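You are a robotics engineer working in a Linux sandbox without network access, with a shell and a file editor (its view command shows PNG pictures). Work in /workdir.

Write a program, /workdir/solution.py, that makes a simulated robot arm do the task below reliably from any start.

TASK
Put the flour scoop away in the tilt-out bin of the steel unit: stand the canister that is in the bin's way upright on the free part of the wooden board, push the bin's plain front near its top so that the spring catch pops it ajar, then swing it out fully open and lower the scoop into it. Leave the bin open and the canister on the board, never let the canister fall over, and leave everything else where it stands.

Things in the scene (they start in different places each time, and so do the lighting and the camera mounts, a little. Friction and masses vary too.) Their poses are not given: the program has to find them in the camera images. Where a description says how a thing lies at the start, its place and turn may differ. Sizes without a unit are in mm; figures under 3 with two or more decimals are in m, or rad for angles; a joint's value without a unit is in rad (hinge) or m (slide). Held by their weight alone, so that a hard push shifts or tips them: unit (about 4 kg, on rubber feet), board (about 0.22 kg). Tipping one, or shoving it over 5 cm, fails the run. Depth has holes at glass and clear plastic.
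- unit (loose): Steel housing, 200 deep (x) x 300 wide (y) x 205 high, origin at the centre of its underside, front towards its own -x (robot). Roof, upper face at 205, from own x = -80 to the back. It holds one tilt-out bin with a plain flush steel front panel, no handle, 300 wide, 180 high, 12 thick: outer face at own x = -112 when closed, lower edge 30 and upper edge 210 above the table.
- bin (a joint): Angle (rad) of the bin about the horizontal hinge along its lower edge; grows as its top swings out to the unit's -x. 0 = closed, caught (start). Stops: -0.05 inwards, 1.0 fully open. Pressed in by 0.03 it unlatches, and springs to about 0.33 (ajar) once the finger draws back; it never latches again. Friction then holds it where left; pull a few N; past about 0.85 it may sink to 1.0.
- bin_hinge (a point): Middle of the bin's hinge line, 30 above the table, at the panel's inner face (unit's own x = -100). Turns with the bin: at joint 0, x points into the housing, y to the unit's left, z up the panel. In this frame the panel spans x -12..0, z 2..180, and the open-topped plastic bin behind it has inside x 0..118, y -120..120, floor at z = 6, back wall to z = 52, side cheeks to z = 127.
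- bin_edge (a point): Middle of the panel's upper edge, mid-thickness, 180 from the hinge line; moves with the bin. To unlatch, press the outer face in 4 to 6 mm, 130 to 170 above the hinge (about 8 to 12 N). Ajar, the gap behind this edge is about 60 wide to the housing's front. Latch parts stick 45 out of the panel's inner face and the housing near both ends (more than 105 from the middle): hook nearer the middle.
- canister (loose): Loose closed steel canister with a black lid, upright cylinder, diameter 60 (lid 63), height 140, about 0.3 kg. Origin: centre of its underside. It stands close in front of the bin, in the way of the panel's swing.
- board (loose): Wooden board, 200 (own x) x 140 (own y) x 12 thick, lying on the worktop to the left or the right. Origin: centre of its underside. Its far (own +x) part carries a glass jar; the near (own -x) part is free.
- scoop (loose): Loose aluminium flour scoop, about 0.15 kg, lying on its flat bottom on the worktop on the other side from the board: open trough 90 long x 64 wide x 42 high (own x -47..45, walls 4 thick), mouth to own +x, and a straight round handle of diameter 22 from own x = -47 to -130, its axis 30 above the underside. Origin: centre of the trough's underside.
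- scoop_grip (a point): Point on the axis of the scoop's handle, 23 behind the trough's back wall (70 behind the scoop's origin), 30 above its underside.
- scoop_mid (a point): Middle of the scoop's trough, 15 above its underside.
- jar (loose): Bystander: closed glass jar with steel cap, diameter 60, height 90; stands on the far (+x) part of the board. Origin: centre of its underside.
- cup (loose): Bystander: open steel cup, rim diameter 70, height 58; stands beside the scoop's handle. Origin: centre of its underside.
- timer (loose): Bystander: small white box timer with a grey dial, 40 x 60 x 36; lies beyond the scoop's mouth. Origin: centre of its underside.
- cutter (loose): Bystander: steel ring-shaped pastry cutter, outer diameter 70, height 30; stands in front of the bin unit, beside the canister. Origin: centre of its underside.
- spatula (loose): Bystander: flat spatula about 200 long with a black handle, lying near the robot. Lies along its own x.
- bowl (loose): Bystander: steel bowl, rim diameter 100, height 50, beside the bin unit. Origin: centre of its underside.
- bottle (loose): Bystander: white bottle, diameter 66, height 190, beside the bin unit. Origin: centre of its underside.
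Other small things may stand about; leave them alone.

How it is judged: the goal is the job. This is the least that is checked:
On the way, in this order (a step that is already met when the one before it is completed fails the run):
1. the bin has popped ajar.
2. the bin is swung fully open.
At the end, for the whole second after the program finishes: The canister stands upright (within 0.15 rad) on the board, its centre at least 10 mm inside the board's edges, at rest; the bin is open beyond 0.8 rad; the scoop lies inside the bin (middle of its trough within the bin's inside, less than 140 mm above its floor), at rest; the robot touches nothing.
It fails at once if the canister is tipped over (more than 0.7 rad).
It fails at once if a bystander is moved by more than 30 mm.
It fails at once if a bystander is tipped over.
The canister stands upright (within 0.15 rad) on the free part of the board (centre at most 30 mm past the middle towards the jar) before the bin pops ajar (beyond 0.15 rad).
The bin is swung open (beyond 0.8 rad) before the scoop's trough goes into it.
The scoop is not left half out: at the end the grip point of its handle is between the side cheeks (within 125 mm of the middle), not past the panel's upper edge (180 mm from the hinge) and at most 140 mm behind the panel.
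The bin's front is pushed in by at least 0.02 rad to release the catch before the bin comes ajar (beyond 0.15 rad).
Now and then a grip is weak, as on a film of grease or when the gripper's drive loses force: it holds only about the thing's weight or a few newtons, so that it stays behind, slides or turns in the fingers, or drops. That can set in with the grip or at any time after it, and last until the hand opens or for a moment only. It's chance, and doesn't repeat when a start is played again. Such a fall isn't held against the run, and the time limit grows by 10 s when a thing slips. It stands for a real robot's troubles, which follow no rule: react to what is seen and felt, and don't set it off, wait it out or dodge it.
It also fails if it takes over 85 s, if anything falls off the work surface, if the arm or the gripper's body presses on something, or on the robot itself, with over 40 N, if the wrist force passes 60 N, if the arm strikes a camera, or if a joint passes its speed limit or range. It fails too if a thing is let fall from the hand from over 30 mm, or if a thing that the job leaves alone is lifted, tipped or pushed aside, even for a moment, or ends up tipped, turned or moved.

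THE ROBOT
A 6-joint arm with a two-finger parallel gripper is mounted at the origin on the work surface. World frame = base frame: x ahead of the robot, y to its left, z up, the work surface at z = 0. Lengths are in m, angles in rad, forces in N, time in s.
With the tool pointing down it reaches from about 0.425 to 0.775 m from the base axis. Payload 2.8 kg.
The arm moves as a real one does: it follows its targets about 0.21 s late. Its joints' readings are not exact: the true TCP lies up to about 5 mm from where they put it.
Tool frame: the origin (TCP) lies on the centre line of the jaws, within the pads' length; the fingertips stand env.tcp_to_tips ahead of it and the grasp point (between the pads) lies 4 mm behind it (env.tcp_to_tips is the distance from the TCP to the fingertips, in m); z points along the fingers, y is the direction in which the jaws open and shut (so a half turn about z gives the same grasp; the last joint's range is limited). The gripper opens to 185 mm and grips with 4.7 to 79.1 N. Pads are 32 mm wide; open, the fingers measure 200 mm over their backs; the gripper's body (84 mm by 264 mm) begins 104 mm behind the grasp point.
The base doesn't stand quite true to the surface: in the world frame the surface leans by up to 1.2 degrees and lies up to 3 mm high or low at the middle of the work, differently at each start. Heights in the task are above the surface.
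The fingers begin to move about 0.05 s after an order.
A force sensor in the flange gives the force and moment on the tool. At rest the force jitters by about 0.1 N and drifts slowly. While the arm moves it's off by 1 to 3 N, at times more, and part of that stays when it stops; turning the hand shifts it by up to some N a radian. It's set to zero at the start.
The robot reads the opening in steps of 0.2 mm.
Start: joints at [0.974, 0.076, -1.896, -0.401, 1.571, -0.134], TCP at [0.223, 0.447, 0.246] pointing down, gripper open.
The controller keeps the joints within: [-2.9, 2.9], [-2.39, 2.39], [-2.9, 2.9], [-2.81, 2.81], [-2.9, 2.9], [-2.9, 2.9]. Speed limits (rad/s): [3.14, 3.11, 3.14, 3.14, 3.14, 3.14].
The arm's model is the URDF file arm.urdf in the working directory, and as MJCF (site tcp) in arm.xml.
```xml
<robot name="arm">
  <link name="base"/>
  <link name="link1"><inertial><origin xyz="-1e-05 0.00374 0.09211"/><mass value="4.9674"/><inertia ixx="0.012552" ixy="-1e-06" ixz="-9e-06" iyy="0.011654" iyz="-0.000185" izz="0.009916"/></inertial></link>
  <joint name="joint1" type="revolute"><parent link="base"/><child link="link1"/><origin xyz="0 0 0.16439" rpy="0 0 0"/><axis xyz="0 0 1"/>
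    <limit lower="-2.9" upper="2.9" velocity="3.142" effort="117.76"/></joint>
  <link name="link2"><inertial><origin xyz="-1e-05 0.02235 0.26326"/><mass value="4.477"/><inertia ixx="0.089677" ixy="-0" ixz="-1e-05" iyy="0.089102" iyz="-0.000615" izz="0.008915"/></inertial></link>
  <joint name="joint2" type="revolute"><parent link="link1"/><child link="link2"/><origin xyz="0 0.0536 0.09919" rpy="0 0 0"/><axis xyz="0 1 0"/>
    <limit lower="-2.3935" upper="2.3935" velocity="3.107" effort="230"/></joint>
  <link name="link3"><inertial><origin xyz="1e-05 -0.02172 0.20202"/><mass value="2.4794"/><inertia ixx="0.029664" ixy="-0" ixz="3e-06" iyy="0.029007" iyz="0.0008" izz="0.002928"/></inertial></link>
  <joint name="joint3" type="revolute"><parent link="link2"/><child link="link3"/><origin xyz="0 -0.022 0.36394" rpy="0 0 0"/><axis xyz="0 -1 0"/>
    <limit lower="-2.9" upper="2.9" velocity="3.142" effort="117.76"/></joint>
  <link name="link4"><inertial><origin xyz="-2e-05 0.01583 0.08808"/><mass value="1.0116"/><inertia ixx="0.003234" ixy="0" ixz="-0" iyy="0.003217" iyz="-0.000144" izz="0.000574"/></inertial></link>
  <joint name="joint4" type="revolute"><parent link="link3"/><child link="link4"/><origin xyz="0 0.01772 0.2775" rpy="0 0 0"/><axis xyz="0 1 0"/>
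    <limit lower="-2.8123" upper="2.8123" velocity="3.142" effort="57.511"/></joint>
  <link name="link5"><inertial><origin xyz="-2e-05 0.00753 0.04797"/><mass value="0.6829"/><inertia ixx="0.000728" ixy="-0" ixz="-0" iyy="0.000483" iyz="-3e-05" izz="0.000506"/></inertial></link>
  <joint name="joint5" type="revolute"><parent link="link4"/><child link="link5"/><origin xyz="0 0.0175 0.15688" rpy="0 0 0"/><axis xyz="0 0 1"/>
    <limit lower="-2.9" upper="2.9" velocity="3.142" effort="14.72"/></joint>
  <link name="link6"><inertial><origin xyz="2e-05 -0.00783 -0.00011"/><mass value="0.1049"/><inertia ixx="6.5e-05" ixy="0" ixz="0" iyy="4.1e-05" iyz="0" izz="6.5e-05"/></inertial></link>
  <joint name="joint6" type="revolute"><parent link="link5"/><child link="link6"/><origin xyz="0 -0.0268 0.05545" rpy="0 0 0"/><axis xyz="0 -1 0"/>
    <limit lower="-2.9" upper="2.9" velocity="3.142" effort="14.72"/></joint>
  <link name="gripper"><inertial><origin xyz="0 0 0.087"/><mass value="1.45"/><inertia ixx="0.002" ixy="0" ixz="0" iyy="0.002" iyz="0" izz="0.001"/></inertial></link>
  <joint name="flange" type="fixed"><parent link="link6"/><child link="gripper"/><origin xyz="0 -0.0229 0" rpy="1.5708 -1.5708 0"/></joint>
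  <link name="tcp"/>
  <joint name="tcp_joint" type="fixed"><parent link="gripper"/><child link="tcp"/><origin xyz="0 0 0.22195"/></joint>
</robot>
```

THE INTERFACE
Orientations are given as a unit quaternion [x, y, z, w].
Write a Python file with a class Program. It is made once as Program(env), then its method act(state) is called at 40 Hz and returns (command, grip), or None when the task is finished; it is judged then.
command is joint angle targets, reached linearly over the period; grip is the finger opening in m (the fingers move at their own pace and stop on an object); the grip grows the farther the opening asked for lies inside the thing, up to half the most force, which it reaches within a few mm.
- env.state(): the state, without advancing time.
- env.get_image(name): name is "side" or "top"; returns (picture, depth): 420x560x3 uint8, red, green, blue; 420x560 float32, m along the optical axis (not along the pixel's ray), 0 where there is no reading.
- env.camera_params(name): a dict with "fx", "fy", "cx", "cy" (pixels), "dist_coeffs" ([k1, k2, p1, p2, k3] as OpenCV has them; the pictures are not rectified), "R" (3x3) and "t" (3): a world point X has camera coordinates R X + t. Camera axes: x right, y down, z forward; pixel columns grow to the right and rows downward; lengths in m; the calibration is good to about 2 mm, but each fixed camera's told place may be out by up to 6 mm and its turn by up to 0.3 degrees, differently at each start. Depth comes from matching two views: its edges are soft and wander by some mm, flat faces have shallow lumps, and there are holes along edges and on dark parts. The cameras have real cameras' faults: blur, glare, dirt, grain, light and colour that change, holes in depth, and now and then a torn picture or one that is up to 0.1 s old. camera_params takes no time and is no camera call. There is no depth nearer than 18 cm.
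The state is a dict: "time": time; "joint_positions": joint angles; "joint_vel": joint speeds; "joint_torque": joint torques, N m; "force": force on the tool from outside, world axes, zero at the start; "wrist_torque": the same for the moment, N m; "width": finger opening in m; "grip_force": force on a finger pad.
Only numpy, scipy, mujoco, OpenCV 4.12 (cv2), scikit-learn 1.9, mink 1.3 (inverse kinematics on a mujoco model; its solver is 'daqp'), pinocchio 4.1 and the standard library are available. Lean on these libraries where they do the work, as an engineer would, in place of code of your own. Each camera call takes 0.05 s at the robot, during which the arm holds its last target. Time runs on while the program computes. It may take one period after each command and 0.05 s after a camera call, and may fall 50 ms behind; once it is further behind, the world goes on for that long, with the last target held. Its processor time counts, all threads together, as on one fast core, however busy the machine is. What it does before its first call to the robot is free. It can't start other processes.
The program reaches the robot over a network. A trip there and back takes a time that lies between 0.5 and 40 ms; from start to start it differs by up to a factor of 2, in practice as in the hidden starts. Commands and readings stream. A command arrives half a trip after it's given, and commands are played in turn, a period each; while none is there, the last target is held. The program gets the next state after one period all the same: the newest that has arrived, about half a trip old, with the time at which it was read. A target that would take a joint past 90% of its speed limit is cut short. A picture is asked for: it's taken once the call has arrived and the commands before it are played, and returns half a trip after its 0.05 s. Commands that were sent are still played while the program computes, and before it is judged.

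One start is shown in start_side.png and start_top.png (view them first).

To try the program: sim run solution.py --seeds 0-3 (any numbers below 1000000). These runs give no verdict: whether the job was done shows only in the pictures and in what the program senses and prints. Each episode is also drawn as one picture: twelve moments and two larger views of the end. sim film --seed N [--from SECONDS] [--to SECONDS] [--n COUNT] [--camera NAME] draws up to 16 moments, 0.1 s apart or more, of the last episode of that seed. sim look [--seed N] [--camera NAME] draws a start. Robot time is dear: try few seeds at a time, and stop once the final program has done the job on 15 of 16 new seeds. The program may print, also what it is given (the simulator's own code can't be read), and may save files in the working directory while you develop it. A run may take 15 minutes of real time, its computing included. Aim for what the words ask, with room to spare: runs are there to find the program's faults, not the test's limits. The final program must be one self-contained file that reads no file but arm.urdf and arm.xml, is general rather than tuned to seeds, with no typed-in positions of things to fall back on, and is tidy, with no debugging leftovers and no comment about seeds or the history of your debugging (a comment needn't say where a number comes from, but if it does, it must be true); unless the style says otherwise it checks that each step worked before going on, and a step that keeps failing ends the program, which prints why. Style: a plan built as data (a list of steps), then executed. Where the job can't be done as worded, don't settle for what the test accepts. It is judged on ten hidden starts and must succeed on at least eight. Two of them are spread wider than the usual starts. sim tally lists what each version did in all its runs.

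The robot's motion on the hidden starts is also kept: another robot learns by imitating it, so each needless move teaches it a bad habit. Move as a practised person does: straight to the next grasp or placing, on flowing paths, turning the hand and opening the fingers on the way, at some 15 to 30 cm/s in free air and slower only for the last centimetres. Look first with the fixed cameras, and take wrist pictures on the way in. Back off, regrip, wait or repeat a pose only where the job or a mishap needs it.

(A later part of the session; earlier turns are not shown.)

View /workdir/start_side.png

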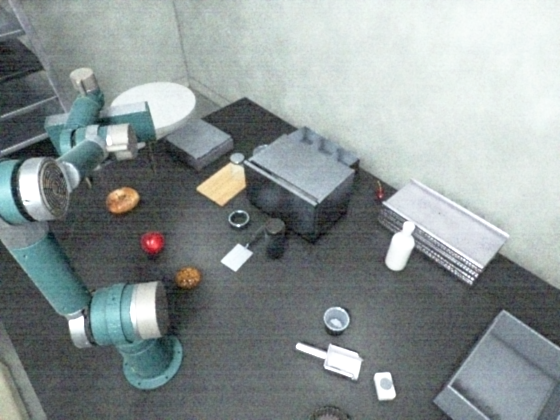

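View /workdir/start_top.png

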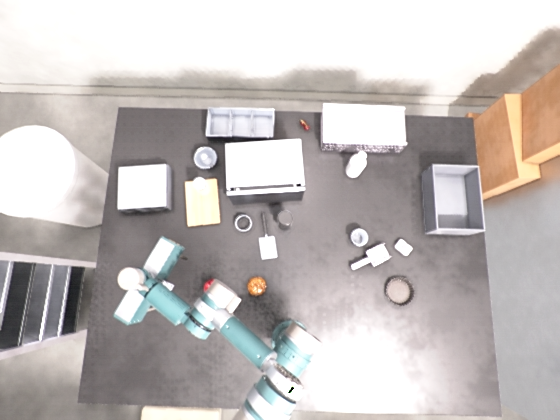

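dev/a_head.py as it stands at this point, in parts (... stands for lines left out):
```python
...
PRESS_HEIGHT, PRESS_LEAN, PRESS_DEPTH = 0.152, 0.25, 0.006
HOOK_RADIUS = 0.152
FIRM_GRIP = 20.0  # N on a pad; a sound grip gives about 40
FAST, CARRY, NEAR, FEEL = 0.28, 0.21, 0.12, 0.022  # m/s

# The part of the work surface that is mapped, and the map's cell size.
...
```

```bash
cd /workdir; python3 - <<'E'
import sys;sys.path.insert(0,'dev')
from ed import rep
s=open('dev/c_plan.py').read()
i=s.index('def scoop_grasps');j=s.index('def bin_placements')
s=s[:i]+'''def scoop_grasps(scoop, obstacles, tips, options, costs, width, opening, least_room):
    """Those of the options that have room for the hand, the best first.

    An option is a row of own x and of yaw, roll and lean in degrees, all relative to the scoop.
    """
    own = np.zeros((len(options), 6))
    own[:, 0], own[:, 2], own[:, 3:] = options[:, 0], scoop.axis_height, np.radians(options[:, 1:])
    own[:, :3] += 0.003 * hand_rotation(own)[:, :, 2]
    fingers = finger_points(opening, tips)
    own[:, 2] += np.maximum(0.005 - placed(own, fingers)[..., 2].min(1), 0)
    poses = hand_pose(scoop.frame.outer(own[:, :3]), scoop.frame.axes @ hand_rotation(own))
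    body = placed(poses, BODY_POINTS)
    room = np.minimum(obstacles.room(body), obstacles.room(placed(poses, fingers)) + 0.004)
    costs = costs + 50 * np.maximum(0.020 - room, 0) + 4000 * np.maximum(0.016 - room, 0) ** 2
    usable = (room >= least_room) & (body[..., 2].min(1) > 0.025) & (own[:, 2] < scoop.axis_height + 0.003)
    return [Grasp(poses[i], width, opening, costs[i]) for i in np.argsort(costs) if usable[i]]


def handle_grasps(scoop, obstacles, tips):
    """Grasps across the handle. Leaning back over it leaves the hand near upright in the sloping bin."""
    options = lattice([-0.080, -0.095, -0.110], [0], [0, 10, -10, 20, -20, 28, -28], [22, 12, 32, 2])
    costs = 8 * (options[0, 0] - options[:, 0]) + 0.023 * np.abs(options[:, 2]) + 0.014 * np.abs(options[:, 3] - 22)
    return scoop_grasps(scoop, obstacles, tips, options, costs, 2 * HANDLE_RADIUS, 0.050, 0.012)


def shifting_grasps(scoop, obstacles, tips):
    """Grasps that need not do for the bin, only to move the scoop on the table, the best first.

    They are across the handle at any tilt, across the trough, and lengthwise between the
    handle's end and the inside of the trough's back wall.
    """
    length = SCOOP_HEEL + TROUGH_WALL - SCOOP_END
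    kinds = [(lattice([-0.080, -0.095, -0.110], [0], range(-36, 37, 4), range(-36, 37, 6)), 2 * HANDLE_RADIUS, 0.046)]
    if scoop.quarter_turns == 0:
        kinds += [(lattice([-0.02, 0.0, 0.02], [0], [0, 9, -9], range(-30, 13, 6)), 2 * TROUGH_HALF_WIDTH, 0.092),
                  (lattice([SCOOP_END + length / 2], [90], [0], range(-20, 21, 5)), length, 0.118)]
    grasps = []
    for options, width, opening in kinds:
        costs = np.abs(options[:, 1:]) @ [0.003, 0.023, 0.014] + 3 * np.abs(options[:, 0] + 0.03)
        grasps += scoop_grasps(scoop, obstacles, tips, options, costs, width, opening, 0.008)
    return sorted(grasps, key=lambda grasp: grasp.cost)


'''+s[j:]
open('dev/c_plan.py','w').write(s)
E
sh dev/build.sh;  OMP_NUM_THREADS=1 OPENBLAS_NUM_THREADS=1 python3 dev/t_plan.py 14 20 34 39 42 46; sh dev/run.sh 0-2
```

```text
14 T31.6 err0.0 v2.73 q3 -2.38 -0.92 q6 2.53 cpu [0.25 0.09 0.06] [ 0. 22.] 28/28/20:2w0.25 20/28/-4:3w0.18 16/28/8:4w0.21 -4/16/12:3w0.25 12/24/20:3w0.11 28/28/20:3w0.11 20/20/8:3w0.31
     shift Grasp(pose=array([ 0.62, -0.23,  0.03,  0.05,  0.63,  0.  ]), width=0.022, opening=0.046, cost=np.float64(1.4420000000000002)) [ 0.46 -0.31  0.03  0.05  0.63  0.  ]
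20 T32.0 err0.0 v1.85 q3 -2.44 -1.19 q6 2.75 cpu [0.26 0.09 0.03] [ -0. -22.] 28/28/20:2w0.25 20/28/-4:3w0.18 16/28/8:4w0.19 -4/16/24:4w0.21 24/28/20:3w0.10 8/28/28:3w0.11 20/24/8:3w0.25
     shift Grasp(pose=array([ 0.61, -0.41,  0.03,  1.28, -0.  ,  0.  ]), width=0.08700000000000001, opening=0.118, cost=np.float64(0.4395)) [ 0.41 -0.45  0.03  0.78 -0.    0.  ]
34 T30.6 err0.0 v3.18 q3 -2.34 -0.73 q6 0.92 cpu [0.24 0.09 0.04] [ 0. 22.] 28/28/20:2w0.25 20/28/-4:3w0.18 16/28/12:4w0.23 -4/24/12:3w0.25 12/28/28:3w0.12 28/28/28:3w0.11 28/20/8:3w0.25
     shift Grasp(pose=array([ 0.6 ,  0.41,  0.03,  0.77, -0.16, -0.21]), width=0.064, opening=0.092, cost=np.float64(0.9890000000000001)) [ 0.4   0.53  0.03  0.77 -0.16 -0.21]
39 T32.9 err0.0 v1.92 q3 -2.40 -1.00 q6 2.46 cpu [0.26 0.1  0.06] [ 0. 22.] 28/28/20:2w0.24 8/28/-4:3w0.18 16/28/12:5w0.21 -4/24/24:4w0.25 24/28/24:3w0.10 28/28/28:3w0.11 24/20/8:3w0.31
     shift Grasp(pose=array([ 0.65, -0.27,  0.03, -1.6 ,  0.  , -0.26]), width=0.08700000000000001, opening=0.118, cost=np.float64(0.6495)) [ 0.45 -0.39  0.03 -1.6   0.   -0.26]
42 T31.6 err0.0 v1.86 q3 -2.26 -0.86 q6 2.22 cpu [0.25 0.09 0.05] [ 0. 12.] 28/28/20:2w0.24 20/28/-4:3w0.18 16/28/8:4w0.23 -4/20/16:3w0.23 28/20/24:3w0.10 4/28/16:3w0.11 24/20/8:3w0.25
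     shift Grasp(pose=array([ 0.51, -0.29,  0.03,  0.76, -0.  ,  0.  ]), width=0.064, opening=0.092, cost=np.float64(0.09)) [ 0.51 -0.45  0.03  0.26  0.    0.  ]
46 T32.4 err0.0 v1.84 q3 -2.60 -0.60 q6 2.59 cpu [0.25 0.07 0.07] [ 0. 12.] 28/28/20:2w0.25 20/20/0:3w0.18 16/28/8:4w0.23 -4/20/28:4w0.17 16/28/28:4w0.12 28/28/24:3w0.11 28/28/12:4w0.31
     shift Grasp(pose=array([ 0.34, -0.23,  0.03, -0.07, -0.  ,  0.  ]), width=0.064, opening=0.092, cost=np.float64(0.15000000000000002)) [ 0.5  -0.39  0.03 -0.07  0.    0.  ]
seed 0: ran (28.19 s, 0.42 s of it while the program computed)
  peaks (forces smoothed over 0.04 s; joint_speed as a share of its limit): {'wrist_N': 12.39, 'joint_speed': 0.53}
  printed:
    0.05 find the things
    0.05 pick up the canister
    4.09 stand the canister on the board
    landed True -0.0009530064433405094
    8.37 go to the bin's front
    11.38 pop the bin ajar
    panel 0.002989884210331829
    angle 0.3515086478099859
    14.18 swing the bin open
    stop True -0.0018477499767941526
    angle 0.9863127477342354
    16.26 pick up the scoop
    grasp Grasp(pose=array([ 0.4561,  0.4591,  0.0271, -2.0211,  0.    ,  0.2094]), width=0.022, opening=0.05, cost=np.float64(0.14)) [ 0.517   0.0902  0.1249  0.1391  0.     -0.2217]
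    20.48 carry the scoop over the bin
    held 149 0 114.0 114.0
    23.71 lay the scoop in the bin
    landed True -0.0016919689450700986
    contents 196 0
    Done: the canister is on the board and the scoop lies in the open bin.
    data/r1799222239148481705.pkl
seed 1: ran (27.21 s, 0.38 s of it while the program computed)
  peaks (forces smoothed over 0.04 s; joint_speed as a share of its limit): {'wrist_N': 14.25, 'joint_speed': 0.34}
  printed:
    0.07 find the things
    0.07 pick up the canister
    4.08 stand the canister on the board
    landed True -0.001555819773691819
    7.88 go to the bin's front
    10.62 pop the bin ajar
    panel 0.0029386022931883215
    angle 0.35419088530546006
    13.41 swing the bin open
    stop True -0.0011344169240442644
    angle 0.9869015329117062
    15.53 pick up the scoop
    grasp Grasp(pose=array([ 0.499 ,  0.3278,  0.027 ,  1.9688, -0.1745,  0.0349]), width=0.022, opening=0.05, cost=np.float64(0.63)) [ 0.4509  0.067   0.1351  0.2867 -0.0317 -0.3965]
    19.38 carry the scoop over the bin
    held 220 0 169.0 169.0
    22.79 lay the scoop in the bin
    landed True -0.002236314109928323
    contents 228 0
    Done: the canister is on the board and the scoop lies in the open bin.
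    data/r1799222239241100591.pkl
seed 2: ran (25.77 s, 0.36 s of it while the program computed)
  peaks (forces smoothed over 0.04 s; joint_speed as a share of its limit): {'wrist_N': 13.91, 'joint_speed': 0.34}
  printed:
    0.07 find the things
    0.07 pick up the canister
    4.51 stand the canister on the board
    landed True -0.0015328090454384685
    7.78 go to the bin's front
    9.88 pop the bin ajar
    panel -0.0019920939790505137
    angle 0.323064032070578
    12.43 swing the bin open
    stop True 0.0023342709860385744
    angle 0.9624854672694444
    14.72 pick up the scoop
    grasp Grasp(pose=array([0.4516, 0.3477, 0.0272, 0.3104, 0.    , 0.384 ]), width=0.022, opening=0.05, cost=np.float64(0.0)) [ 0.499  -0.0424  0.1274 -0.2454  0.     -0.1868]
    18.22 carry the scoop over the bin
    held 140 0 87.0 87.0
    21.27 lay the scoop in the bin
    landed True -0.0017914801527476449
    contents 285 0
    Done: the canister is on the board and the scoop lies in the open bin.
    data/r1799222239091078104.pkl
seed 0 drawn, picture: /workdir/pics/film_54_0.png
seed 1 drawn, picture: /workdir/pics/film_54_1.png
seed 2 drawn, picture: /workdir/pics/film_54_2.png
3 run
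```

View /workdir/pics/film_54_1.png

```bash
cd /workdir; python3 dev/plot.py 1
```

View /workdir/pics/plot.png

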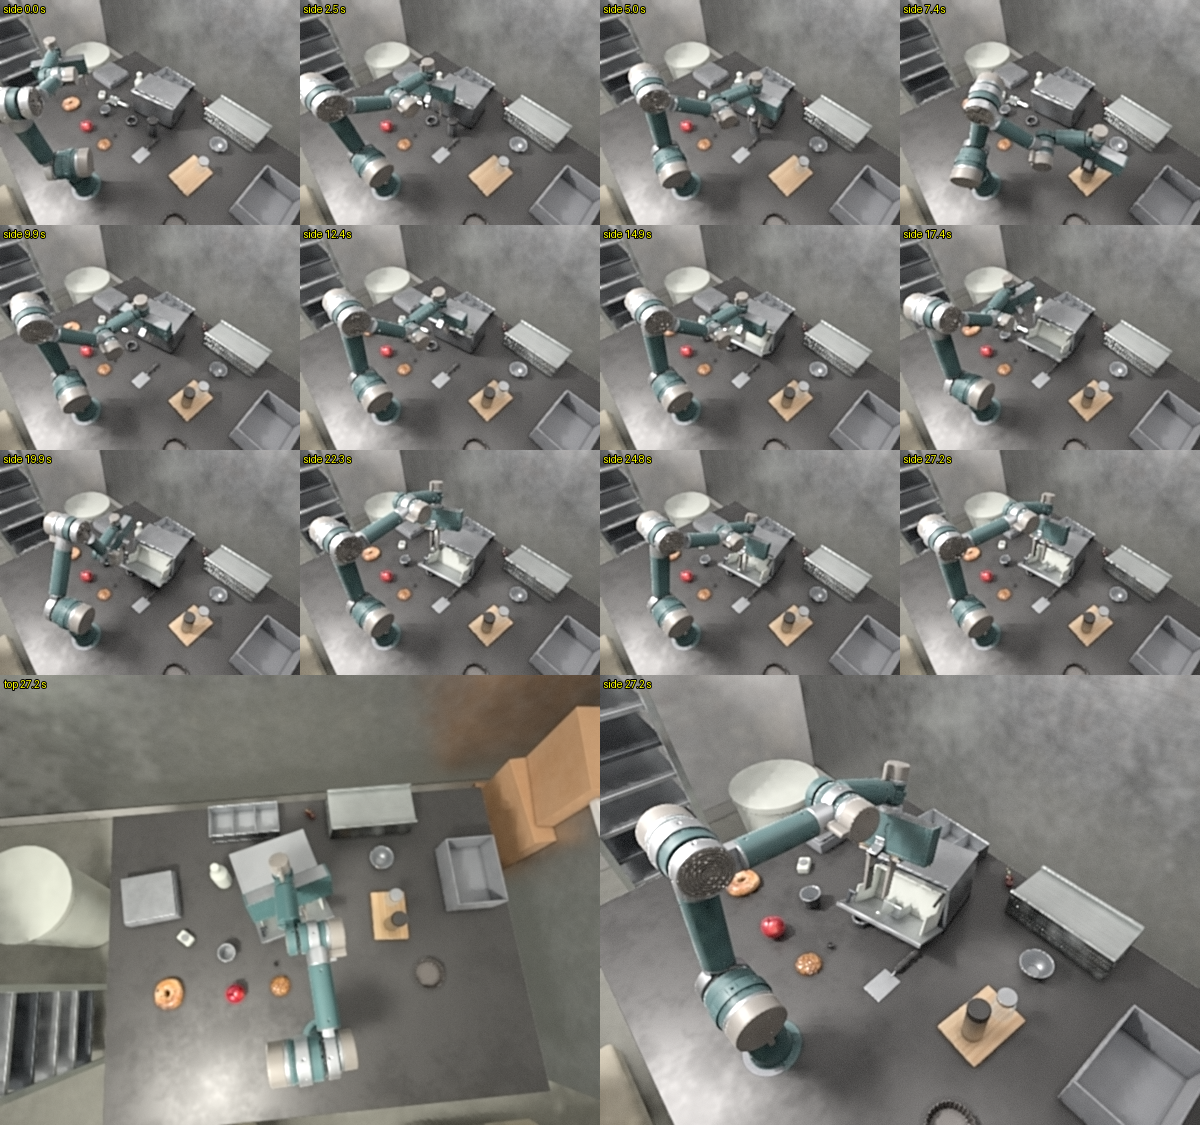

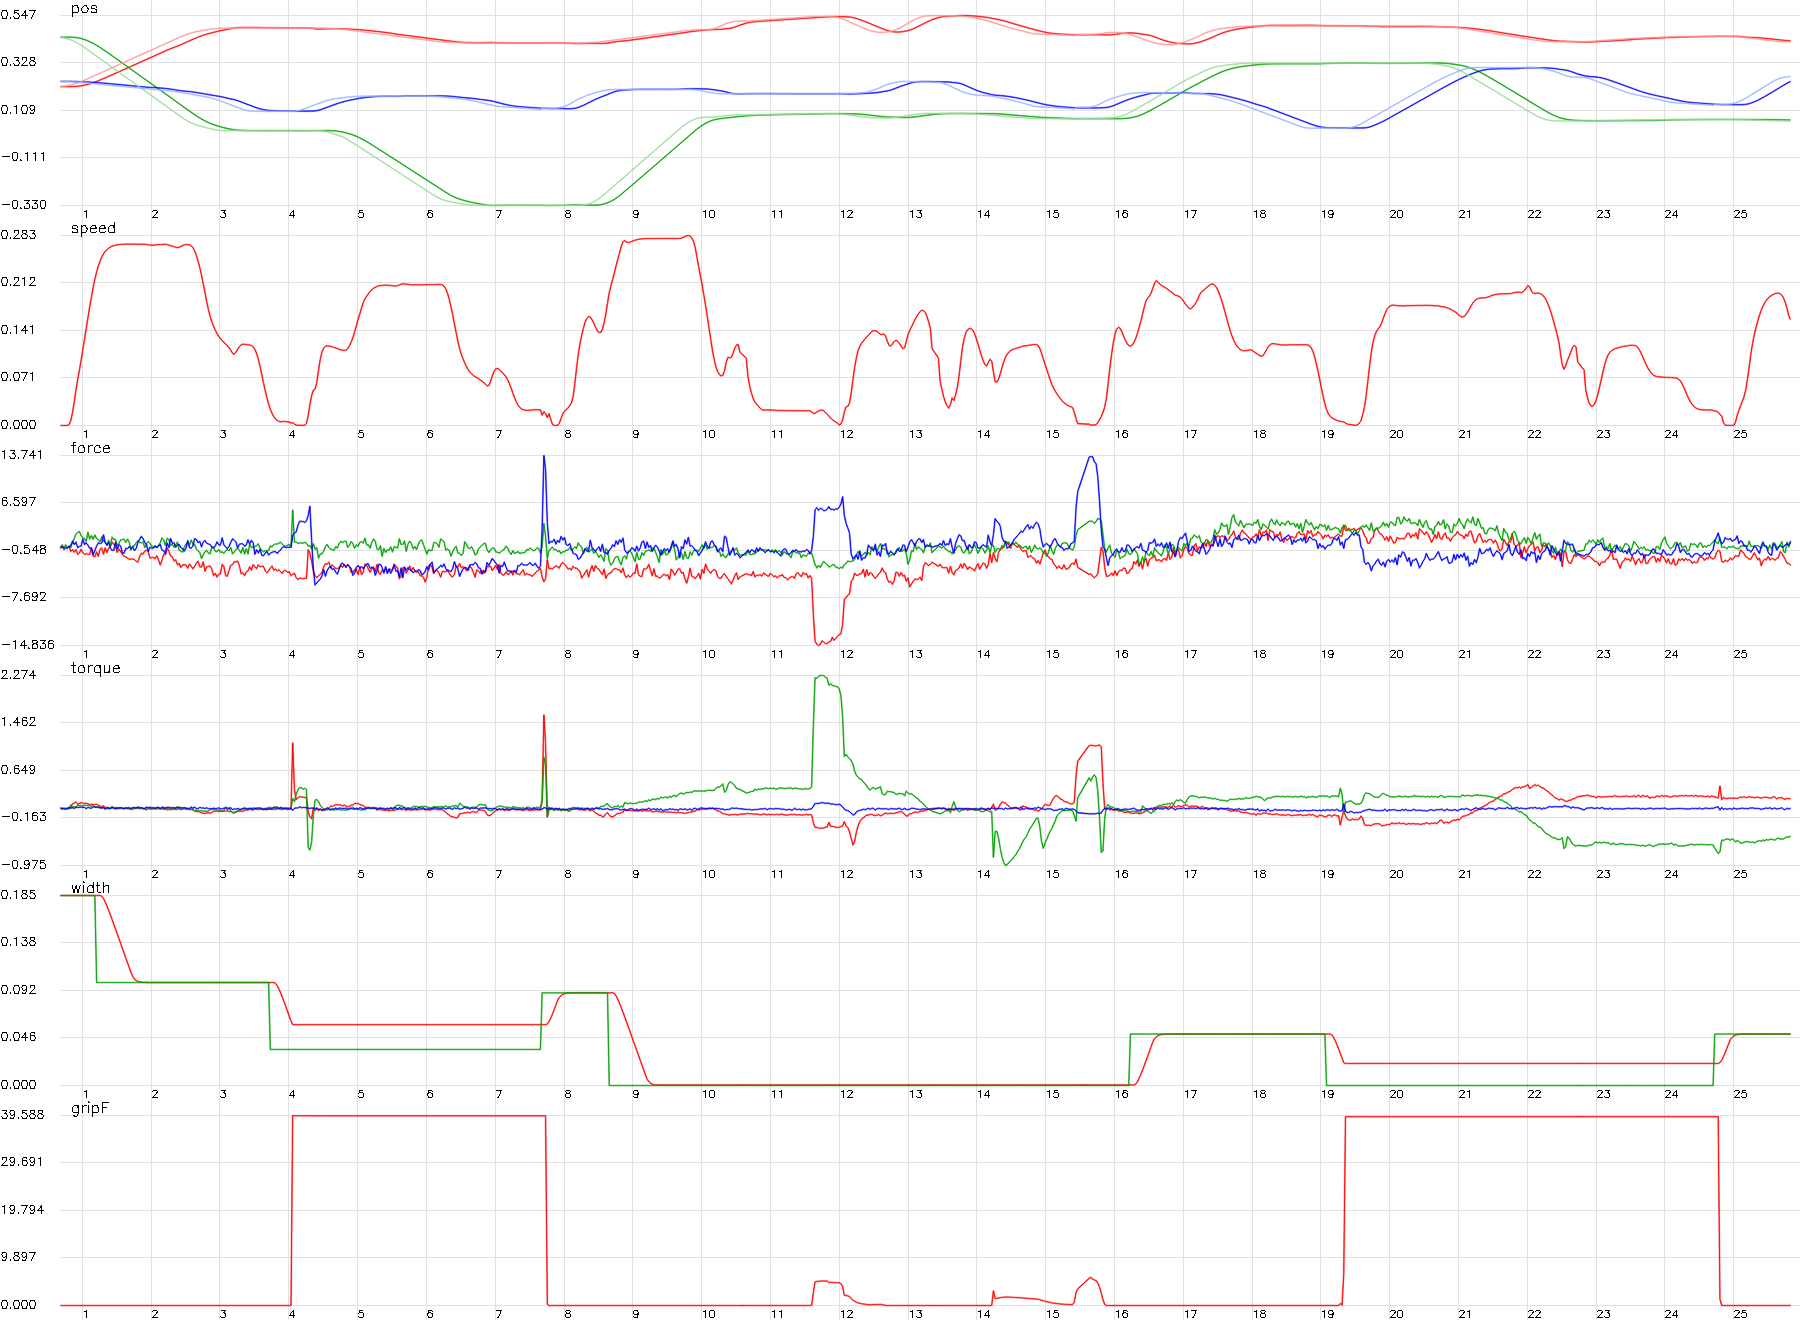

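```bash
cd /workdir; python3 - <<'E'
import sys;sys.path.insert(0,'dev')
from ed import rep
s=open('dev/c_plan.py').read()
i=s.index('def blend');j=s.index('    squared[[0, -1]] = 0')
s=s[:i]+'''def blend(waypoints, step):
    """Poses about `step` apart along a path through the waypoints, with its corners rounded."""
    waypoints = np.asarray(waypoints)
    legs = np.diff(waypoints, axis=0)
    lengths = np.maximum(span(legs), 1e-9)
    poses = [waypoints[0]]

    def curve(corner, end):
        t = np.linspace(0, 1, int((span(corner - poses[-1]) + span(end - corner)) / step) + 3)[1:, None]
        poses.extend((1 - t) ** 2 * poses[-1] + 2 * t * (1 - t) * corner + t ** 2 * end)
    for i, corner in enumerate(waypoints[1:-1]):
        before = min(lengths[i] / 2, 1.5 * lengths[i + 1], 0.12)
        after = min(lengths[i + 1] / 2, 1.5 * lengths[i], 0.12)
        entry = corner - legs[i] * before / lengths[i]
        if span(entry - poses[-1]) > 1e-5:
            curve((poses[-1] + entry) / 2, entry)
        curve(corner, corner + legs[i + 1] * after / lengths[i + 1])
    curve((poses[-1] + waypoints[-1]) / 2, waypoints[-1])
    return np.array(poses)


def trajectory(waypoints, speed, slow_zones, acceleration=0.7):
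    """One pose per control period along the blended path.

    A slow zone is a distance from the path's end and the speed limit within it.
    """
    poses = blend(waypoints, 0.001)
    steps = np.maximum(span(np.diff(poses, axis=0)), 1e-9)
    distance = np.r_[0, np.cumsum(steps)]
    limit = np.full(len(poses), speed)
    for length, slow in slow_zones:
        limit = np.where(distance > distance[-1] - length, np.minimum(limit, slow), limit)
    tangents = np.diff(poses, axis=0) / steps[:, None]
    curvature = np.r_[0, span(np.diff(tangents, axis=0)) / steps[1:], 0]
    squared = np.minimum(limit ** 2, acceleration / np.maximum(curvature, 1e-6))
'''+s[j:]
open('dev/c_plan.py','w').write(s)
rep('c_plan.py','gain = 2 * acceleration * np.r_[0, np.cumsum(steps)]','gain = 2 * acceleration * distance',
'''    speed = np.sqrt(np.maximum(squared, 1e-4))
    times = np.r_[0, np.cumsum(2 * steps / (speed[1:] + speed[:-1]))]''','''    speeds = np.sqrt(np.maximum(squared, 1e-4))
    times = np.r_[0, np.cumsum(2 * steps / (speeds[1:] + speeds[:-1]))]''',
'poses, _ = blend','poses = blend',
'''        if offset[2] > np.hypot(*offset[:2]):
            return [shifted(end, offset * max(1, (cruise - end[2]) / offset[2]))]
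        via = shifted(end, offset)
        return [via] * bool(offset.any()) + [shifted(via, (cruise - via[2]) * UP)] * bool(cruise > via[2] + 0.015)
''','''        offset = np.r_[offset[:2], max(offset[2], cruise - end[2])]
        return [end, shifted(end, offset)] if np.linalg.norm(offset) > 0.03 else [end]
''','[start, *ramp(start, leave, cruise)], [goal, *ramp(goal, arrive, cruise)]','ramp(start, leave, cruise), ramp(goal, arrive, cruise)',
'range(-36, 37, 4), range(-36, 37, 6))','range(-36, 37, 4), range(-24, 37, 6))')
rep('a_head.py','FAST, CARRY, NEAR, FEEL = 0.28, 0.21, 0.12, 0.022  # m/s','FAST, CARRY, NEAR, FEEL = 0.28, 0.22, 0.08, 0.020  # m/s\nJOINT_SPEED = 2.2  # rad/s')
rep('t_plan.py','ps,_=blend','ps=blend')
s=open('dev/d_run.py').read()
def cut(a,b,new):
    global s
    i=s.index(a);j=s.index(b,i);s=s[:i]+new+s[j:]
cut('    def move(','    def stay','''    def move(self, waypoints, speed, slow_zones=(), until=None, settle=None, grip=None, grip_after=0.0):
        """Flow through the waypoints; return whether until() cut the way short.

        The fingers go to `grip` once the hand is `grip_after` on its way. With `settle`, the move
        lasts until the arm, which lags, is that near its end.
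        """
        start = self.pose
        path = trajectory([start, *waypoints], speed, slow_zones)
        for tick, pose in enumerate([*path, *[path[-1]] * (20 if settle else 0)]):
            if self.lost_load():
                raise StepFailed("it slipped out of the fingers")
            if until and until():
                return True
            if tick >= len(path) and span(self.actual() - pose) < settle:
                break
            if grip is not None and np.linalg.norm(self.actual()[:3] - start[:3]) >= grip_after:
                self.grip, grip = grip, None
            before = self.joints
            joints, _ = self.command(pose)
            for share in np.linspace(0, 1, int(np.abs(joints - before).max() / (JOINT_SPEED * DT)) + 2)[1:]:
                yield before + share * (joints - before), self.grip
        return False

''')
cut('def paced','# ------------------------------------------------------------------- the job','')
cut('        hand.stay()\n        hand.held_width = None','    def changes','''        hand.held_width = None
        hand.pose = shifted(hand.pose, max(hand.actual()[2] - hand.pose[2], 0) * UP)
        azimuth = np.arctan2(hand.pose[1], hand.pose[0])
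        turn = 0.8 if azimuth < 0.25 else -0.9
        aside = np.r_[0.5 * np.cos(azimuth + turn), 0.5 * np.sin(azimuth + turn), 0.33, hand.pose[3] + turn, 0, 0]
        way = route(self.obstacles(canister=self.canister is not None), hand.points(hand.grip), hand.pose,
                    np.clip(0.28 - hand.pose[2], 0.04, 0.16) * UP, aside, np.zeros(3))
        yield from hand.move(way, FAST, settle=0.02, grip=max(hand.state["width"] + 0.012, hand.grip))

''')
cut('    def changes','    def obstacles','''    def without_clutter(self, points):
        """The points, with those on what stood about at the start flattened to the table."""
        distance, _ = KDTree(self.clutter).query(points, distance_upper_bound=0.008)
        return np.where(np.isfinite(distance)[:, None], points * [1, 1, 0], points)

''')
cut('    def take(','    # ---- the canister','''    def take(self, grasp, obstacles):
        """Go to the grasp, setting the fingers on the way, and close them."""
        hand = self.hand
        step = np.abs(grasp.pose - hand.pose)
        if (step[:4] < [0.035, 0.035, 0.06, 0.15]).all() and abs(hand.grip - grasp.opening) < 0.011:
            way, grip_after = [grasp.pose], 0.0  # the open fingers are round it already
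        else:
            way, grip_after = self.way_to(grasp.pose, 0.08 * UP, obstacles, hand.points(grasp.opening)), 0.05

        def blocked():
            return span(hand.pose - grasp.pose) < 0.06 and hand.resistance(-UP) > 7
        if (yield from hand.move(way, FAST, [(0.03, NEAR)], blocked, 0.004, grasp.opening, grip_after)):
            hand.stay()
            raise StepFailed("the fingers came down on something")
        yield from hand.close(grasp.width)
        self.grasp = grasp

    def lower(self, way, direction, force, give_up=None):
        """Follow the way until the load is felt to rest, if need be a little past its end.

        Returns False if give_up() cut the way short.
        """
        hand, goal = self.hand, way[-1]

        def landed():
            if apart(hand.pose, goal) > 0.03:
                return False
            short = (goal - hand.actual())[:3] @ direction
            return short < 0.05 and hand.resistance(direction) > (force if short < 0.008 else force + 2.5)
        stopped = yield from hand.move([*way[:-1], shifted(goal, 0.014 * direction)], CARRY, [(0.05, NEAR), (0.020, FEEL)],
                                       lambda: landed() or (give_up and give_up()), settle=0.002)
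        if stopped and not landed():
            return False
        print("landed", stopped, (hand.actual() - goal)[:3] @ direction)
        hand.stay()
        return True

    def weak_before_lift_off(self):
        return self.hand.grip_is_weak() and span(self.hand.actual() - self.grasp.pose) < 0.005

    def abandon_lift(self):
        """Let go of a thing that has not yet risen, and keep the open fingers round it."""
        self.hand.pose = self.grasp.pose
        yield from self.hand.release(self.grasp.opening)
        raise StepFailed("the grip was weak")

''')
cut('        points = self.changes()','        heights, anywhere','        points = self.without_clutter(self.look([self.top, self.side], 3))\n')
cut('        self.grasp = Grasp(self.reachable(pose, obstacles), 0.060','    def check_canister','''        grasp = Grasp(self.reachable(pose, obstacles), 0.060, 0.100)
        self.canister = None
        yield from self.take(grasp, obstacles)

    def place_canister(self):
        """Carry the canister to the board; if the grip goes weak over free table, set it down there."""
        hand, obstacles = self.hand, self.obstacles(canister=False)
        held = CANISTER_GRIP_HEIGHT * UP
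        spot = Frame.at(self.board).outer([CANISTER_SPOT, 0, BOARD_THICKNESS])
        goal = self.reachable(np.r_[spot + held, self.unit[2], 0, 0], obstacles)
        base = disc_points(held, CANISTER_RADIUS)
        way = route(obstacles, np.vstack([hand.points(self.grasp.width), base]), hand.pose, CANISTER_LIFT * UP,
                    goal, (CANISTER_LIFT - BOARD_THICKNESS) * UP)

        def refuge():
            if apart(hand.pose, self.grasp.pose) < 0.004:
                return self.grasp.pose
            below = np.r_[hand.pose[:2], CANISTER_GRIP_HEIGHT, hand.pose[3:]]
            return below if obstacles.room(placed(below, base)) >= 0.008 else None
        arrived = yield from self.lower(way, -UP, 2.5, give_up=lambda: hand.grip_is_weak() and refuge() is not None)
        if not arrived:
            goal = refuge()
            if self.weak_before_lift_off():
                self.canister = goal[:3] - held
                yield from self.abandon_lift()
            yield from self.lower([goal], -UP, 2.5)
        self.canister = goal[:3] - held
        yield from hand.release(0.090)
        if not arrived:
            raise StepFailed("the grip went weak on the way")

''')
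cut('        way = self.way_to(self.pressing(0.014)','    def pop_bin','''        way = self.way_to(self.pressing(0.012), 0.055 * outwards, self.obstacles(), self.hand.points(self.hand.grip))
        yield from self.hand.move(way, FAST, grip=0.0, grip_after=0.065)

''')
cut('        arc = [self.hooking','    def check_open','''        arc = [self.hooking(a) for a in np.linspace(angle + 0.06, BIN_OPEN + 0.04, 7)]
        slow_zones = [(HOOK_RADIUS * (BIN_OPEN + 0.10 - angle), 0.12), (0.011, 0.8 * FEEL)]
        onwards = -bin_frame(self.unit, BIN_OPEN).axes[:, 0]

        def at_stop():
            near_end = span(hand.actual() - self.hooking(BIN_OPEN)) < 0.012
            return hand.resistance(onwards) > (3 if near_end else 15)
        self.angle = None
        stopped = yield from hand.move([*way, *arc], FAST, slow_zones, at_stop, settle=0.002, grip=0.0)
        print("stop", stopped, (hand.actual() - self.hooking(BIN_OPEN))[:3] @ onwards)
        yield hand.command(shifted(hand.actual(), -0.002 * onwards))

''')
cut('    def refind_scoop','    def first_reachable','''    def refind_scoop(self):
        """Look for the scoop inside the bin, then on its panel, on the table and on the roof."""
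        yield from self.uncover()
        seen = self.look([self.top, self.side], 3, ceiling=0.285)
        if scoop_inside(seen, self.unit):
            self.scoop_stowed = True
            return
        points = self.without_clutter(seen)
        unit, table = Frame.at(self.unit), Frame.at([0, 0, 0])
        panel = unit @ Frame(rot("y", np.pi / 2 - BIN_OPEN), HINGE) @ unit.inverse()
        on_panel = box_distance(bin_frame(self.unit, BIN_OPEN).own(points), [-0.02, -0.10, 0.02], [0.09, 0.10, 0.32]) < 0
        own = unit.own(points)
        on_table = ((box_distance(own[:, :2], [-0.19, UNIT_LOW[1]], UNIT_HIGH) > 0.012)
                    & (box_distance(own, [-0.27, UNIT_LOW[1], 0.075], [*UNIT_HIGH, 1]) > 0.012)
                    & (apart(points, self.canister) > CANISTER_RADIUS + 0.012))
        for support, subset in ((panel, points[on_panel]), (table, points[on_table]),
                                (Frame.at([0, 0, 0], ROOF_HEIGHT), points[points[:, 2] > ROOF_HEIGHT - 0.01])):
            level = support.own(subset)
            allowed = np.zeros(MAP_SHAPE, bool)
            allowed[cells(without_strays(level[level[:, 2] > 0.016]))] = True
            scoop = find_scoop(level, ndimage.binary_dilation(allowed, iterations=6) & around((0, 0), 0.9), range(4))
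            if scoop:
                self.scoop = scoop.moved(support)
                print("found", self.scoop)
                return
        # A scoop that the arm hid at the start is part of the clutter.
        self.scoop = find_scoop(seen[on_table], around((0, 0), 0.85) & ~around((0, 0), 0.3))
        if self.scoop is None:
            raise StepFailed("the scoop is not lying anywhere in view")
        self.clutter = self.clutter[self.scoop.distance(self.clutter) > 0.02]

''')
cut('    def take_scoop','    def check_scoop_is_free','''    def take_scoop(self, grasp, obstacles):
        self.held_scoop, self.scoop = self.scoop.moved(Frame.of_hand(grasp.pose).inverse()), None
        yield from self.take(grasp, obstacles)

    def leave_scoop(self):
        self.scoop = self.held_scoop.moved(Frame.of_hand(self.grasp.pose))
        yield from self.abandon_lift()

    def loaded_hand(self):
        return np.vstack([self.hand.points(self.grasp.width), self.held_scoop.outline()])

    def shift_scoop(self):
        hand, obstacles = self.hand, self.obstacles()
        grasp, goal = self.choose_shift(obstacles)
        print("shift", grasp, goal)
        yield from self.take_scoop(grasp, obstacles)
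        way = route(obstacles, self.loaded_hand(), hand.pose, 0.06 * UP, goal, 0.06 * UP)
        if not (yield from self.lower(way, -UP, 2.0, give_up=self.weak_before_lift_off)):
            yield from self.leave_scoop()
        yield from hand.release(grasp.opening)
        if span(hand.pose - goal) > 0.01:
            raise StepFailed("the scoop did not come to rest where it should")
        self.scoop = self.held_scoop.moved(Frame.of_hand(goal))

''')
cut('        if (yield from self.hand.move(*paced(way, FAST, first','    def check_held','''        if (yield from self.hand.move(way, FAST, until=self.weak_before_lift_off, settle=0.03)):
            yield from self.leave_scoop()

''')
cut('        way = [shifted(self.placement, -0.045','        if not self.scoop_stowed:\n            raise','''        yield from self.lower([shifted(self.placement, -0.08 * down), self.placement], down, 1.8)
        yield from hand.release(self.grasp.opening)
        yield from hand.move([shifted(hand.pose, -0.13 * down)], FAST, settle=0.02)

    def check_stowed(self):
        self.scoop_stowed = bool(self.measure(self.side, lambda points: scoop_inside(points, self.unit) or None))
''')
open('dev/d_run.py','w').write(s)
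rep('d_run.py','[self.pressing(-0.02)], [FEEL], until','[self.pressing(-0.02)], FEEL, until','over], [0.15, 0.2, 0.2])','over], CARRY)',
'''        goals = grasp.pose + np.c_[moves[:, :2], 0 * moves[:, 0], moves[:, 2], 0 * moves[:, :2]]''','''        goals = grasp.pose + np.c_[moves[:, :2], 0 * moves[:, 0], moves[:, 2], 0 * moves[:, :2]]
                goals[:, 2] -= self.scoop.frame.origin[2]''')
rep('b_perc.py','''def bin_contents(points, unit):
    """How many points lie clear of the walls inside the open bin, and how many stick out of it."""''','''def scoop_inside(points, unit):
    """Whether something is seen inside the open bin, clear of its walls, and nothing sticks out of it."""''',
'    return inside.sum(), sticking_out.sum()','    print("contents", inside.sum(), sticking_out.sum())\n    return inside.sum() >= 60 and sticking_out.sum() < 15')
E
sh dev/build.sh;  OMP_NUM_THREADS=1 OPENBLAS_NUM_THREADS=1 python3 dev/t_plan.py
```

```text
0 T23.1 err0.0 v1.69 q3 -2.16 -0.69 q6 2.68 cpu [0.27 0.11 0.04] [-10.  22.] 28/28/20:2w0.24 20/24/-4:3w0.18 16/28/8:3w0.23 -4/20/28:3w0.21 28/16/4:3w0.26
1 T22.2 err0.0 v1.14 q3 -2.30 -1.33 q6 1.49 cpu [0.26 0.09 0.06] [-10.   2.] 28/28/20:2w0.24 12/28/-4:3w0.18 16/28/8:3w0.23 -4/24/20:3w0.25 20/28/8:3w0.33
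2 T21.2 err0.0 v1.40 q3 -2.44 -1.64 q6 0.59 cpu [0.26 0.04 0.03] [ 0. 22.] 28/28/20:2w0.24 20/28/-4:3w0.17 20/28/8:3w0.23 -4/20/28:4w0.18 28/20/8:3w0.26
3 T21.3 err0.0 v1.27 q3 -2.47 -1.64 q6 0.52 cpu [0.26 0.1  0.04] [-28.  22.] 28/28/20:2w0.25 12/28/-4:4w0.18 16/24/4:3w0.25 -4/16/12:3w0.23 20/20/12:3w0.31
4 T20.5 err0.0 v1.32 q3 -2.27 -1.69 q6 0.72 cpu [0.27 0.05 0.04] [-28.  22.] 28/28/20:2w0.25 20/28/-4:3w0.18 16/28/8:3w0.23 -4/24/24:3w0.21 24/24/8:3w0.31
5 T22.6 err0.0 v1.42 q3 -2.23 -1.05 q6 2.31 cpu [0.27 0.08 0.06] [ 0. 22.] 28/28/20:2w0.24 20/28/-4:3w0.18 16/28/4:3w0.21 -4/24/28:3w0.23 28/28/8:3w0.33
6 T20.5 err0.0 v2.07 q3 -2.64 -1.39 q6 0.47 cpu [0.27 0.06 0.02] [-10.  12.] 28/28/20:2w0.24 20/24/-4:4w0.18 20/24/8:3w0.25 -4/20/16:3w0.18 16/20/8:2w0.27
7 T22.1 err0.0 v1.33 q3 -2.53 -1.53 q6 0.98 cpu [0.27 0.03 0.03] [ 0. 22.] 28/28/20:2w0.24 20/28/-4:3w0.18 16/28/8:3w0.23 -4/28/20:4w0.17 24/20/8:2w0.25
8 T22.8 err0.0 v1.29 q3 -2.34 -1.28 q6 2.12 cpu [0.27 0.06 0.06] [ 0. 12.] 28/28/20:2w0.24 8/28/-4:4w0.18 16/24/4:3w0.23 -4/24/24:3w0.23 24/28/8:3w0.31
9 T22.5 err0.0 v1.54 q3 -2.48 -1.68 q6 0.79 cpu [0.27 0.05 0.05] [ 0. 22.] 28/28/20:2w0.25 12/28/-4:3w0.18 16/28/8:3w0.23 -4/28/28:3w0.21 24/24/12:3w0.31
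10 T22.4 err0.0 v1.17 q3 -2.45 -1.58 q6 1.79 cpu [0.29 0.06 0.04] [-10.  22.] 28/28/20:2w0.24 12/28/-4:4w0.18 20/28/4:3w0.23 -4/20/20:4w0.18 20/28/8:3w0.26
11 T21.5 err0.0 v1.89 q3 -2.66 -1.86 q6 0.81 cpu [0.28 0.09 0.08] [ 0. 22.] 28/28/20:2w0.25 20/28/-4:4w0.18 16/24/8:3w0.23 -4/28/28:3w0.21 28/24/8:3w0.31
12 T21.7 err0.0 v1.61 q3 -2.12 -0.61 q6 2.64 cpu [0.3  0.11 0.04] [  0. -22.] 28/28/20:2w0.25 20/28/-4:4w0.18 16/28/4:3w0.23 -4/28/28:3w0.21 24/20/8:3w0.26
13 T21.1 err3.5 v2.20 q3 -2.69 -1.52 q6 0.65 cpu [0.28 0.14 0.1 ] [-10.  22.] 28/28/20:2w0.24 12/24/-4:4w0.18 16/24/8:3w0.23 -4/28/20:3w0.21 20/28/12:3w0.27
14 T21.2 err0.0 v1.44 q3 -2.29 -0.88 q6 1.03 cpu [0.38 0.27 0.11] None 28/28/20:2w0.25 20/28/-4:3w0.18 16/28/8:3w0.25 -4/20/12:3w0.27 12/28/20:3w0.11 28/28/28:2w0.33
     shift Grasp(pose=array([ 0.62, -0.23,  0.03,  0.05,  0.63,  0.  ]), width=0.022, opening=0.046, cost=np.float64(1.4420000000000002)) [ 0.46 -0.31  0.03  0.05  0.63  0.  ]
     Failed to shift the scoop into the open: the scoop did not come to rest where it should. Trying again.
            [-0.97, -0.19, -0.12],
            [ 0.  , -0.54,  0.84]]), origin=array([0.54, 0.06, 0.06])), quarter_turns=1)
     Failed to shift the scoop into the open: there is no room to take hold of the scoop. Trying again.
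     Stopped: could not shift the scoop into the open: there is no room to take hold of the scoop.
15 T22.8 err0.0 v1.33 q3 -2.20 -0.72 q6 2.35 cpu [0.28 0.09 0.07] [ 0. 12.] 28/28/20:2w0.24 20/28/-4:3w0.18 16/28/4:3w0.23 -4/20/16:3w0.23 16/28/8:3w0.31
16 T21.0 err0.0 v1.21 q3 -2.58 -1.84 q6 0.88 cpu [0.28 0.04 0.03] [ 0. 22.] 28/28/20:2w0.25 12/24/-4:4w0.18 16/24/8:3w0.23 -4/24/28:4w0.17 28/20/8:3w0.25
17 T22.2 err0.0 v1.17 q3 -2.45 -1.55 q6 1.11 cpu [0.29 0.05 0.04] [ 0. 22.] 28/28/20:2w0.24 20/28/-4:3w0.17 16/28/8:3w0.23 -4/28/28:4w0.18 28/20/8:3w0.26
18 T23.0 err0.0 v2.15 q3 -2.46 -0.61 q6 2.70 cpu [0.28 0.08 0.08] [ 20. -22.] 28/28/20:2w0.25 20/28/-4:3w0.18 16/28/4:3w0.23 -4/24/16:3w0.25 16/16/12:3w0.28
19 T23.3 err0.0 v1.23 q3 -2.18 -1.08 q6 2.19 cpu [0.27 0.1  0.07] [-20.  22.] 28/28/20:2w0.24 20/28/-4:4w0.18 16/28/4:3w0.23 -4/24/28:3w0.23 28/28/12:3w0.33
20 T23.7 err0.0 v1.25 q3 -2.34 -1.19 q6 1.97 cpu [0.39 0.29 0.1 ] None 28/28/20:2w0.25 20/28/-4:3w0.18 16/28/8:3w0.23 -4/20/24:4w0.21 24/28/20:3w0.11 8/28/28:2w0.33
     shift Grasp(pose=array([ 0.61, -0.41,  0.03,  1.28, -0.  ,  0.  ]), width=0.08700000000000001, opening=0.118, cost=np.float64(0.4395)) [ 0.41 -0.45  0.03  0.78 -0.    0.  ]
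     Failed to shift the scoop into the open: the scoop did not come to rest where it should. Trying again.
            [-1.  ,  0.01,  0.01],
            [ 0.01, -0.54,  0.84]]), origin=array([ 0.52, -0.07,  0.06])), quarter_turns=1)
     Failed to shift the scoop into the open: there is no room to take hold of the scoop. Trying again.
     Stopped: could not shift the scoop into the open: there is no room to take hold of the scoop.
21 T22.4 err0.0 v1.05 q3 -2.36 -1.69 q6 1.30 cpu [0.29 0.07 0.05] [ 0. 22.] 28/28/20:2w0.24 20/28/-4:3w0.17 16/28/8:3w0.23 -4/28/28:3w0.21 24/24/8:3w0.31
22 T22.0 err0.0 v1.14 q3 -2.26 -1.62 q6 0.70 cpu [0.27 0.07 0.06] [ 0. 22.] 28/28/20:2w0.25 20/28/-4:3w0.18 16/28/8:3w0.23 -4/24/28:3w0.23 28/20/8:3w0.31
23 T22.7 err0.0 v1.49 q3 -2.51 -0.60 q6 2.68 cpu [0.28 0.12 0.05] [ -0. -22.] 28/28/20:2w0.25 16/28/-4:4w0.18 16/20/8:3w0.23 -4/24/28:3w0.23 28/20/8:3w0.26
24 T22.1 err0.0 v1.18 q3 -2.34 -1.23 q6 1.83 cpu [0.27 0.07 0.07] [ 0. 22.] 28/28/20:2w0.25 20/28/-4:3w0.17 16/28/8:3w0.23 -4/28/24:3w0.25 24/28/8:3w0.33
25 T22.0 err0.0 v1.53 q3 -2.18 -1.31 q6 2.34 cpu [0.25 0.03 0.03] [ 0. 22.] 28/28/20:2w0.25 20/28/-4:3w0.18 16/28/4:3w0.23 -4/20/28:4w0.18 28/20/12:2w0.25
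26 T22.4 err0.0 v1.29 q3 -2.46 -1.39 q6 1.65 cpu [0.27 0.08 0.07] [ 0. 22.] 28/28/20:2w0.25 12/28/-4:3w0.18 16/28/4:3w0.23 -4/28/28:3w0.25 28/28/8:3w0.33
27 T21.7 err0.0 v1.21 q3 -2.43 -1.56 q6 1.12 cpu [0.27 0.06 0.03] [0. 2.] 28/28/20:2w0.25 16/28/-4:3w0.18 16/28/8:3w0.23 -4/16/24:4w0.17 24/24/16:3w0.25
28 T22.7 err0.0 v1.68 q3 -2.31 -1.02 q6 2.75 cpu [0.27 0.11 0.03] [ -0. -22.] 28/28/20:2w0.25 20/28/-4:3w0.18 16/28/8:3w0.23 -4/24/28:3w0.23 28/16/8:3w0.26
29 T22.3 err0.0 v1.07 q3 -2.27 -1.31 q6 1.68 cpu [0.26 0.06 0.04] [0. 2.] 28/28/20:2w0.26 20/28/-4:4w0.18 16/28/8:3w0.25 -4/28/20:3w0.21 20/24/16:3w0.25
30 T22.3 err0.0 v1.42 q3 -2.33 -1.46 q6 0.56 cpu [0.28 0.05 0.04] [ 0. 22.] 28/28/20:2w0.26 20/28/-4:4w0.18 16/24/8:3w0.23 -4/28/28:3w0.21 24/24/12:3w0.31
31 T22.8 err0.0 v1.18 q3 -2.46 -1.65 q6 1.36 cpu [0.27 0.06 0.06] [ 0. 22.] 28/28/20:2w0.25 20/24/-4:3w0.18 16/28/8:3w0.23 -4/24/28:3w0.23 28/20/8:3w0.31
32 T22.3 err0.0 v1.22 q3 -2.17 -1.54 q6 1.94 cpu [0.27 0.07 0.05] [ 0. 22.] 28/28/20:2w0.24 20/28/-4:3w0.18 16/28/8:3w0.23 -4/20/28:3w0.21 28/16/8:3w0.26
33 T21.2 err0.0 v2.17 q3 -2.57 -1.58 q6 0.64 cpu [0.26 0.06 0.04] [-28.  22.] 28/28/20:2w0.24 20/28/-4:4w0.18 16/24/8:3w0.25 -4/24/20:3w0.21 20/20/12:3w0.26
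34 T22.4 err0.0 v1.29 q3 -2.29 -0.73 q6 0.92 cpu [0.25 0.19 0.1 ] None 28/28/20:2w0.25 20/28/-4:3w0.18 16/28/8:3w0.23 -4/28/12:3w0.25 12/24/28:3w0.11 24/28/28:2w0.33
     shift Grasp(pose=array([ 0.6 ,  0.41,  0.03,  0.77, -0.16, -0.21]), width=0.064, opening=0.092, cost=np.float64(0.9890000000000001)) [ 0.4   0.53  0.03  0.77 -0.16 -0.21]
     Failed to shift the scoop into the open: the scoop did not come to rest where it should. Trying again.
            [-0.98, -0.21,  0.06],
            [ 0.16, -0.51,  0.84]]), origin=array([0.54, 0.17, 0.05])), quarter_turns=3)
     Failed to shift the scoop into the open: there is no room to take hold of the scoop. Trying again.
     Stopped: could not shift the scoop into the open: there is no room to take hold of the scoop.
35 T22.7 err0.0 v1.15 q3 -2.30 -1.55 q6 2.00 cpu [0.26 0.06 0.05] [-0. 22.] 28/28/20:2w0.24 20/28/-4:3w0.18 16/28/8:3w0.23 -4/28/28:3w0.21 28/20/8:3w0.25
36 T20.8 err0.0 v1.67 q3 -2.47 -1.63 q6 0.54 cpu [0.26 0.04 0.04] [ 0. 22.] 28/28/20:2w0.24 20/28/-4:4w0.18 16/24/8:3w0.23 -4/20/20:4w0.18 20/20/12:3w0.27
37 T22.1 err0.0 v1.19 q3 -2.40 -1.48 q6 1.31 cpu [0.27 0.05 0.04] [ 0. 22.] 28/28/20:2w0.25 20/28/-4:4w0.18 16/28/8:3w0.23 -4/20/28:4w0.18 28/16/8:3w0.26
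38 T22.0 err0.0 v1.20 q3 -2.20 -1.28 q6 2.75 cpu [0.27 0.12 0.03] [ -0. -22.] 28/28/20:2w0.25 20/28/-4:4w0.18 16/28/8:3w0.23 -4/20/28:4w0.18 28/20/8:2w0.26
39 T23.0 err0.0 v1.13 q3 -2.33 -1.00 q6 1.00 cpu [0.29 0.23 0.11] None 28/28/20:2w0.24 8/28/-4:3w0.18 16/28/8:3w0.23 -4/24/24:4w0.25 24/28/24:3w0.11 28/28/28:2w0.33
     shift Grasp(pose=array([ 0.65, -0.27,  0.03, -1.6 ,  0.  , -0.26]), width=0.08700000000000001, opening=0.118, cost=np.float64(0.6495)) [ 0.45 -0.39  0.03 -1.6   0.   -0.26]
     Failed to shift the scoop into the open: the scoop did not come to rest where it should. Trying again.
            [ 0.96, -0.26, -0.06],
            [ 0.19,  0.51,  0.84]]), origin=array([ 0.55, -0.1 ,  0.05])), quarter_turns=1)
     Failed to shift the scoop into the open: there is no room to take hold of the scoop. Trying again.
     Stopped: could not shift the scoop into the open: there is no room to take hold of the scoop.
40 T21.9 err0.0 v1.25 q3 -2.44 -1.70 q6 1.11 cpu [0.27 0.08 0.07] [ 0. 22.] 28/28/20:2w0.24 20/28/-4:3w0.17 16/28/8:3w0.23 -4/24/16:3w0.25 16/24/8:3w0.33
41 T21.0 err0.0 v1.79 q3 -2.54 -1.79 q6 2.37 cpu [0.27 0.04 0.03] [ 0. 22.] 28/28/20:2w0.25 16/28/-4:4w0.18 16/28/4:3w0.23 -4/20/28:4w0.18 28/20/12:3w0.25
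42 T21.4 err0.0 v1.17 q3 -2.21 -1.46 q6 1.40 cpu [0.39 0.28 0.1 ] None 28/28/20:2w0.24 20/28/-4:3w0.18 16/28/8:3w0.23 -4/16/16:3w0.21 28/24/20:3w0.11 4/28/28:2w0.33
     shift Grasp(pose=array([ 0.51, -0.29,  0.03,  0.76, -0.  ,  0.  ]), width=0.064, opening=0.092, cost=np.float64(0.09)) [ 0.51 -0.45  0.03  0.26  0.    0.  ]
     Failed to shift the scoop into the open: the scoop did not come to rest where it should. Trying again.
            [-0.99, -0.11, -0.03],
            [ 0.03, -0.54,  0.84]]), origin=array([0.56, 0.06, 0.06])), quarter_turns=1)
     Failed to shift the scoop into the open: there is no room to take hold of the scoop. Trying again.
     Stopped: could not shift the scoop into the open: there is no room to take hold of the scoop.
43 T22.1 err0.0 v1.29 q3 -2.40 -1.63 q6 0.77 cpu [0.29 0.05 0.04] [ 0. 22.] 28/28/20:2w0.25 20/28/-4:4w0.18 16/28/8:3w0.23 -4/28/28:3w0.21 28/20/12:3w0.29
44 T22.3 err0.0 v1.39 q3 -2.47 -1.44 q6 2.21 cpu [0.29 0.06 0.05] [ 0. 22.] 28/28/20:2w0.26 20/20/-4:4w0.18 0/12/8:3w0.25 -4/20/24:3w0.21 24/20/8:3w0.31
45 T21.4 err0.0 v1.08 q3 -2.40 -1.83 q6 0.94 cpu [0.29 0.07 0.06] [ 0. 22.] 28/28/20:2w0.24 20/28/-4:3w0.18 16/28/8:3w0.23 -4/16/28:3w0.21 28/20/8:3w0.26
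46 T21.8 err0.0 v1.35 q3 -2.60 -1.65 q6 0.78 cpu [0.41 0.31 0.08] None 28/28/20:2w0.25 20/20/-4:3w0.18 16/28/8:3w0.23 -4/20/28:4w0.18 16/20/28:4w0.11 28/28/28:2w0.33
     shift Grasp(pose=array([ 0.34, -0.23,  0.03, -0.07, -0.  ,  0.  ]), width=0.064, opening=0.092, cost=np.float64(0.15000000000000002)) [ 0.5  -0.39  0.03 -0.07  0.    0.  ]
     Failed to shift the scoop into the open: the scoop did not come to rest where it should. Trying again.
            [-1.  , -0.04,  0.  ],
            [ 0.02, -0.54,  0.84]]), origin=array([ 0.53, -0.  ,  0.06])), quarter_turns=1)
     Failed to shift the scoop into the open: there is no room to take hold of the scoop. Trying again.
     Stopped: could not shift the scoop into the open: there is no room to take hold of the scoop.
47 T23.5 err0.0 v1.29 q3 -2.36 -1.33 q6 1.73 cpu [0.28 0.06 0.06] [ 0. 22.] 28/28/20:2w0.25 20/28/-4:4w0.18 16/24/8:3w0.25 -4/28/16:3w0.21 16/24/8:3w0.31
```

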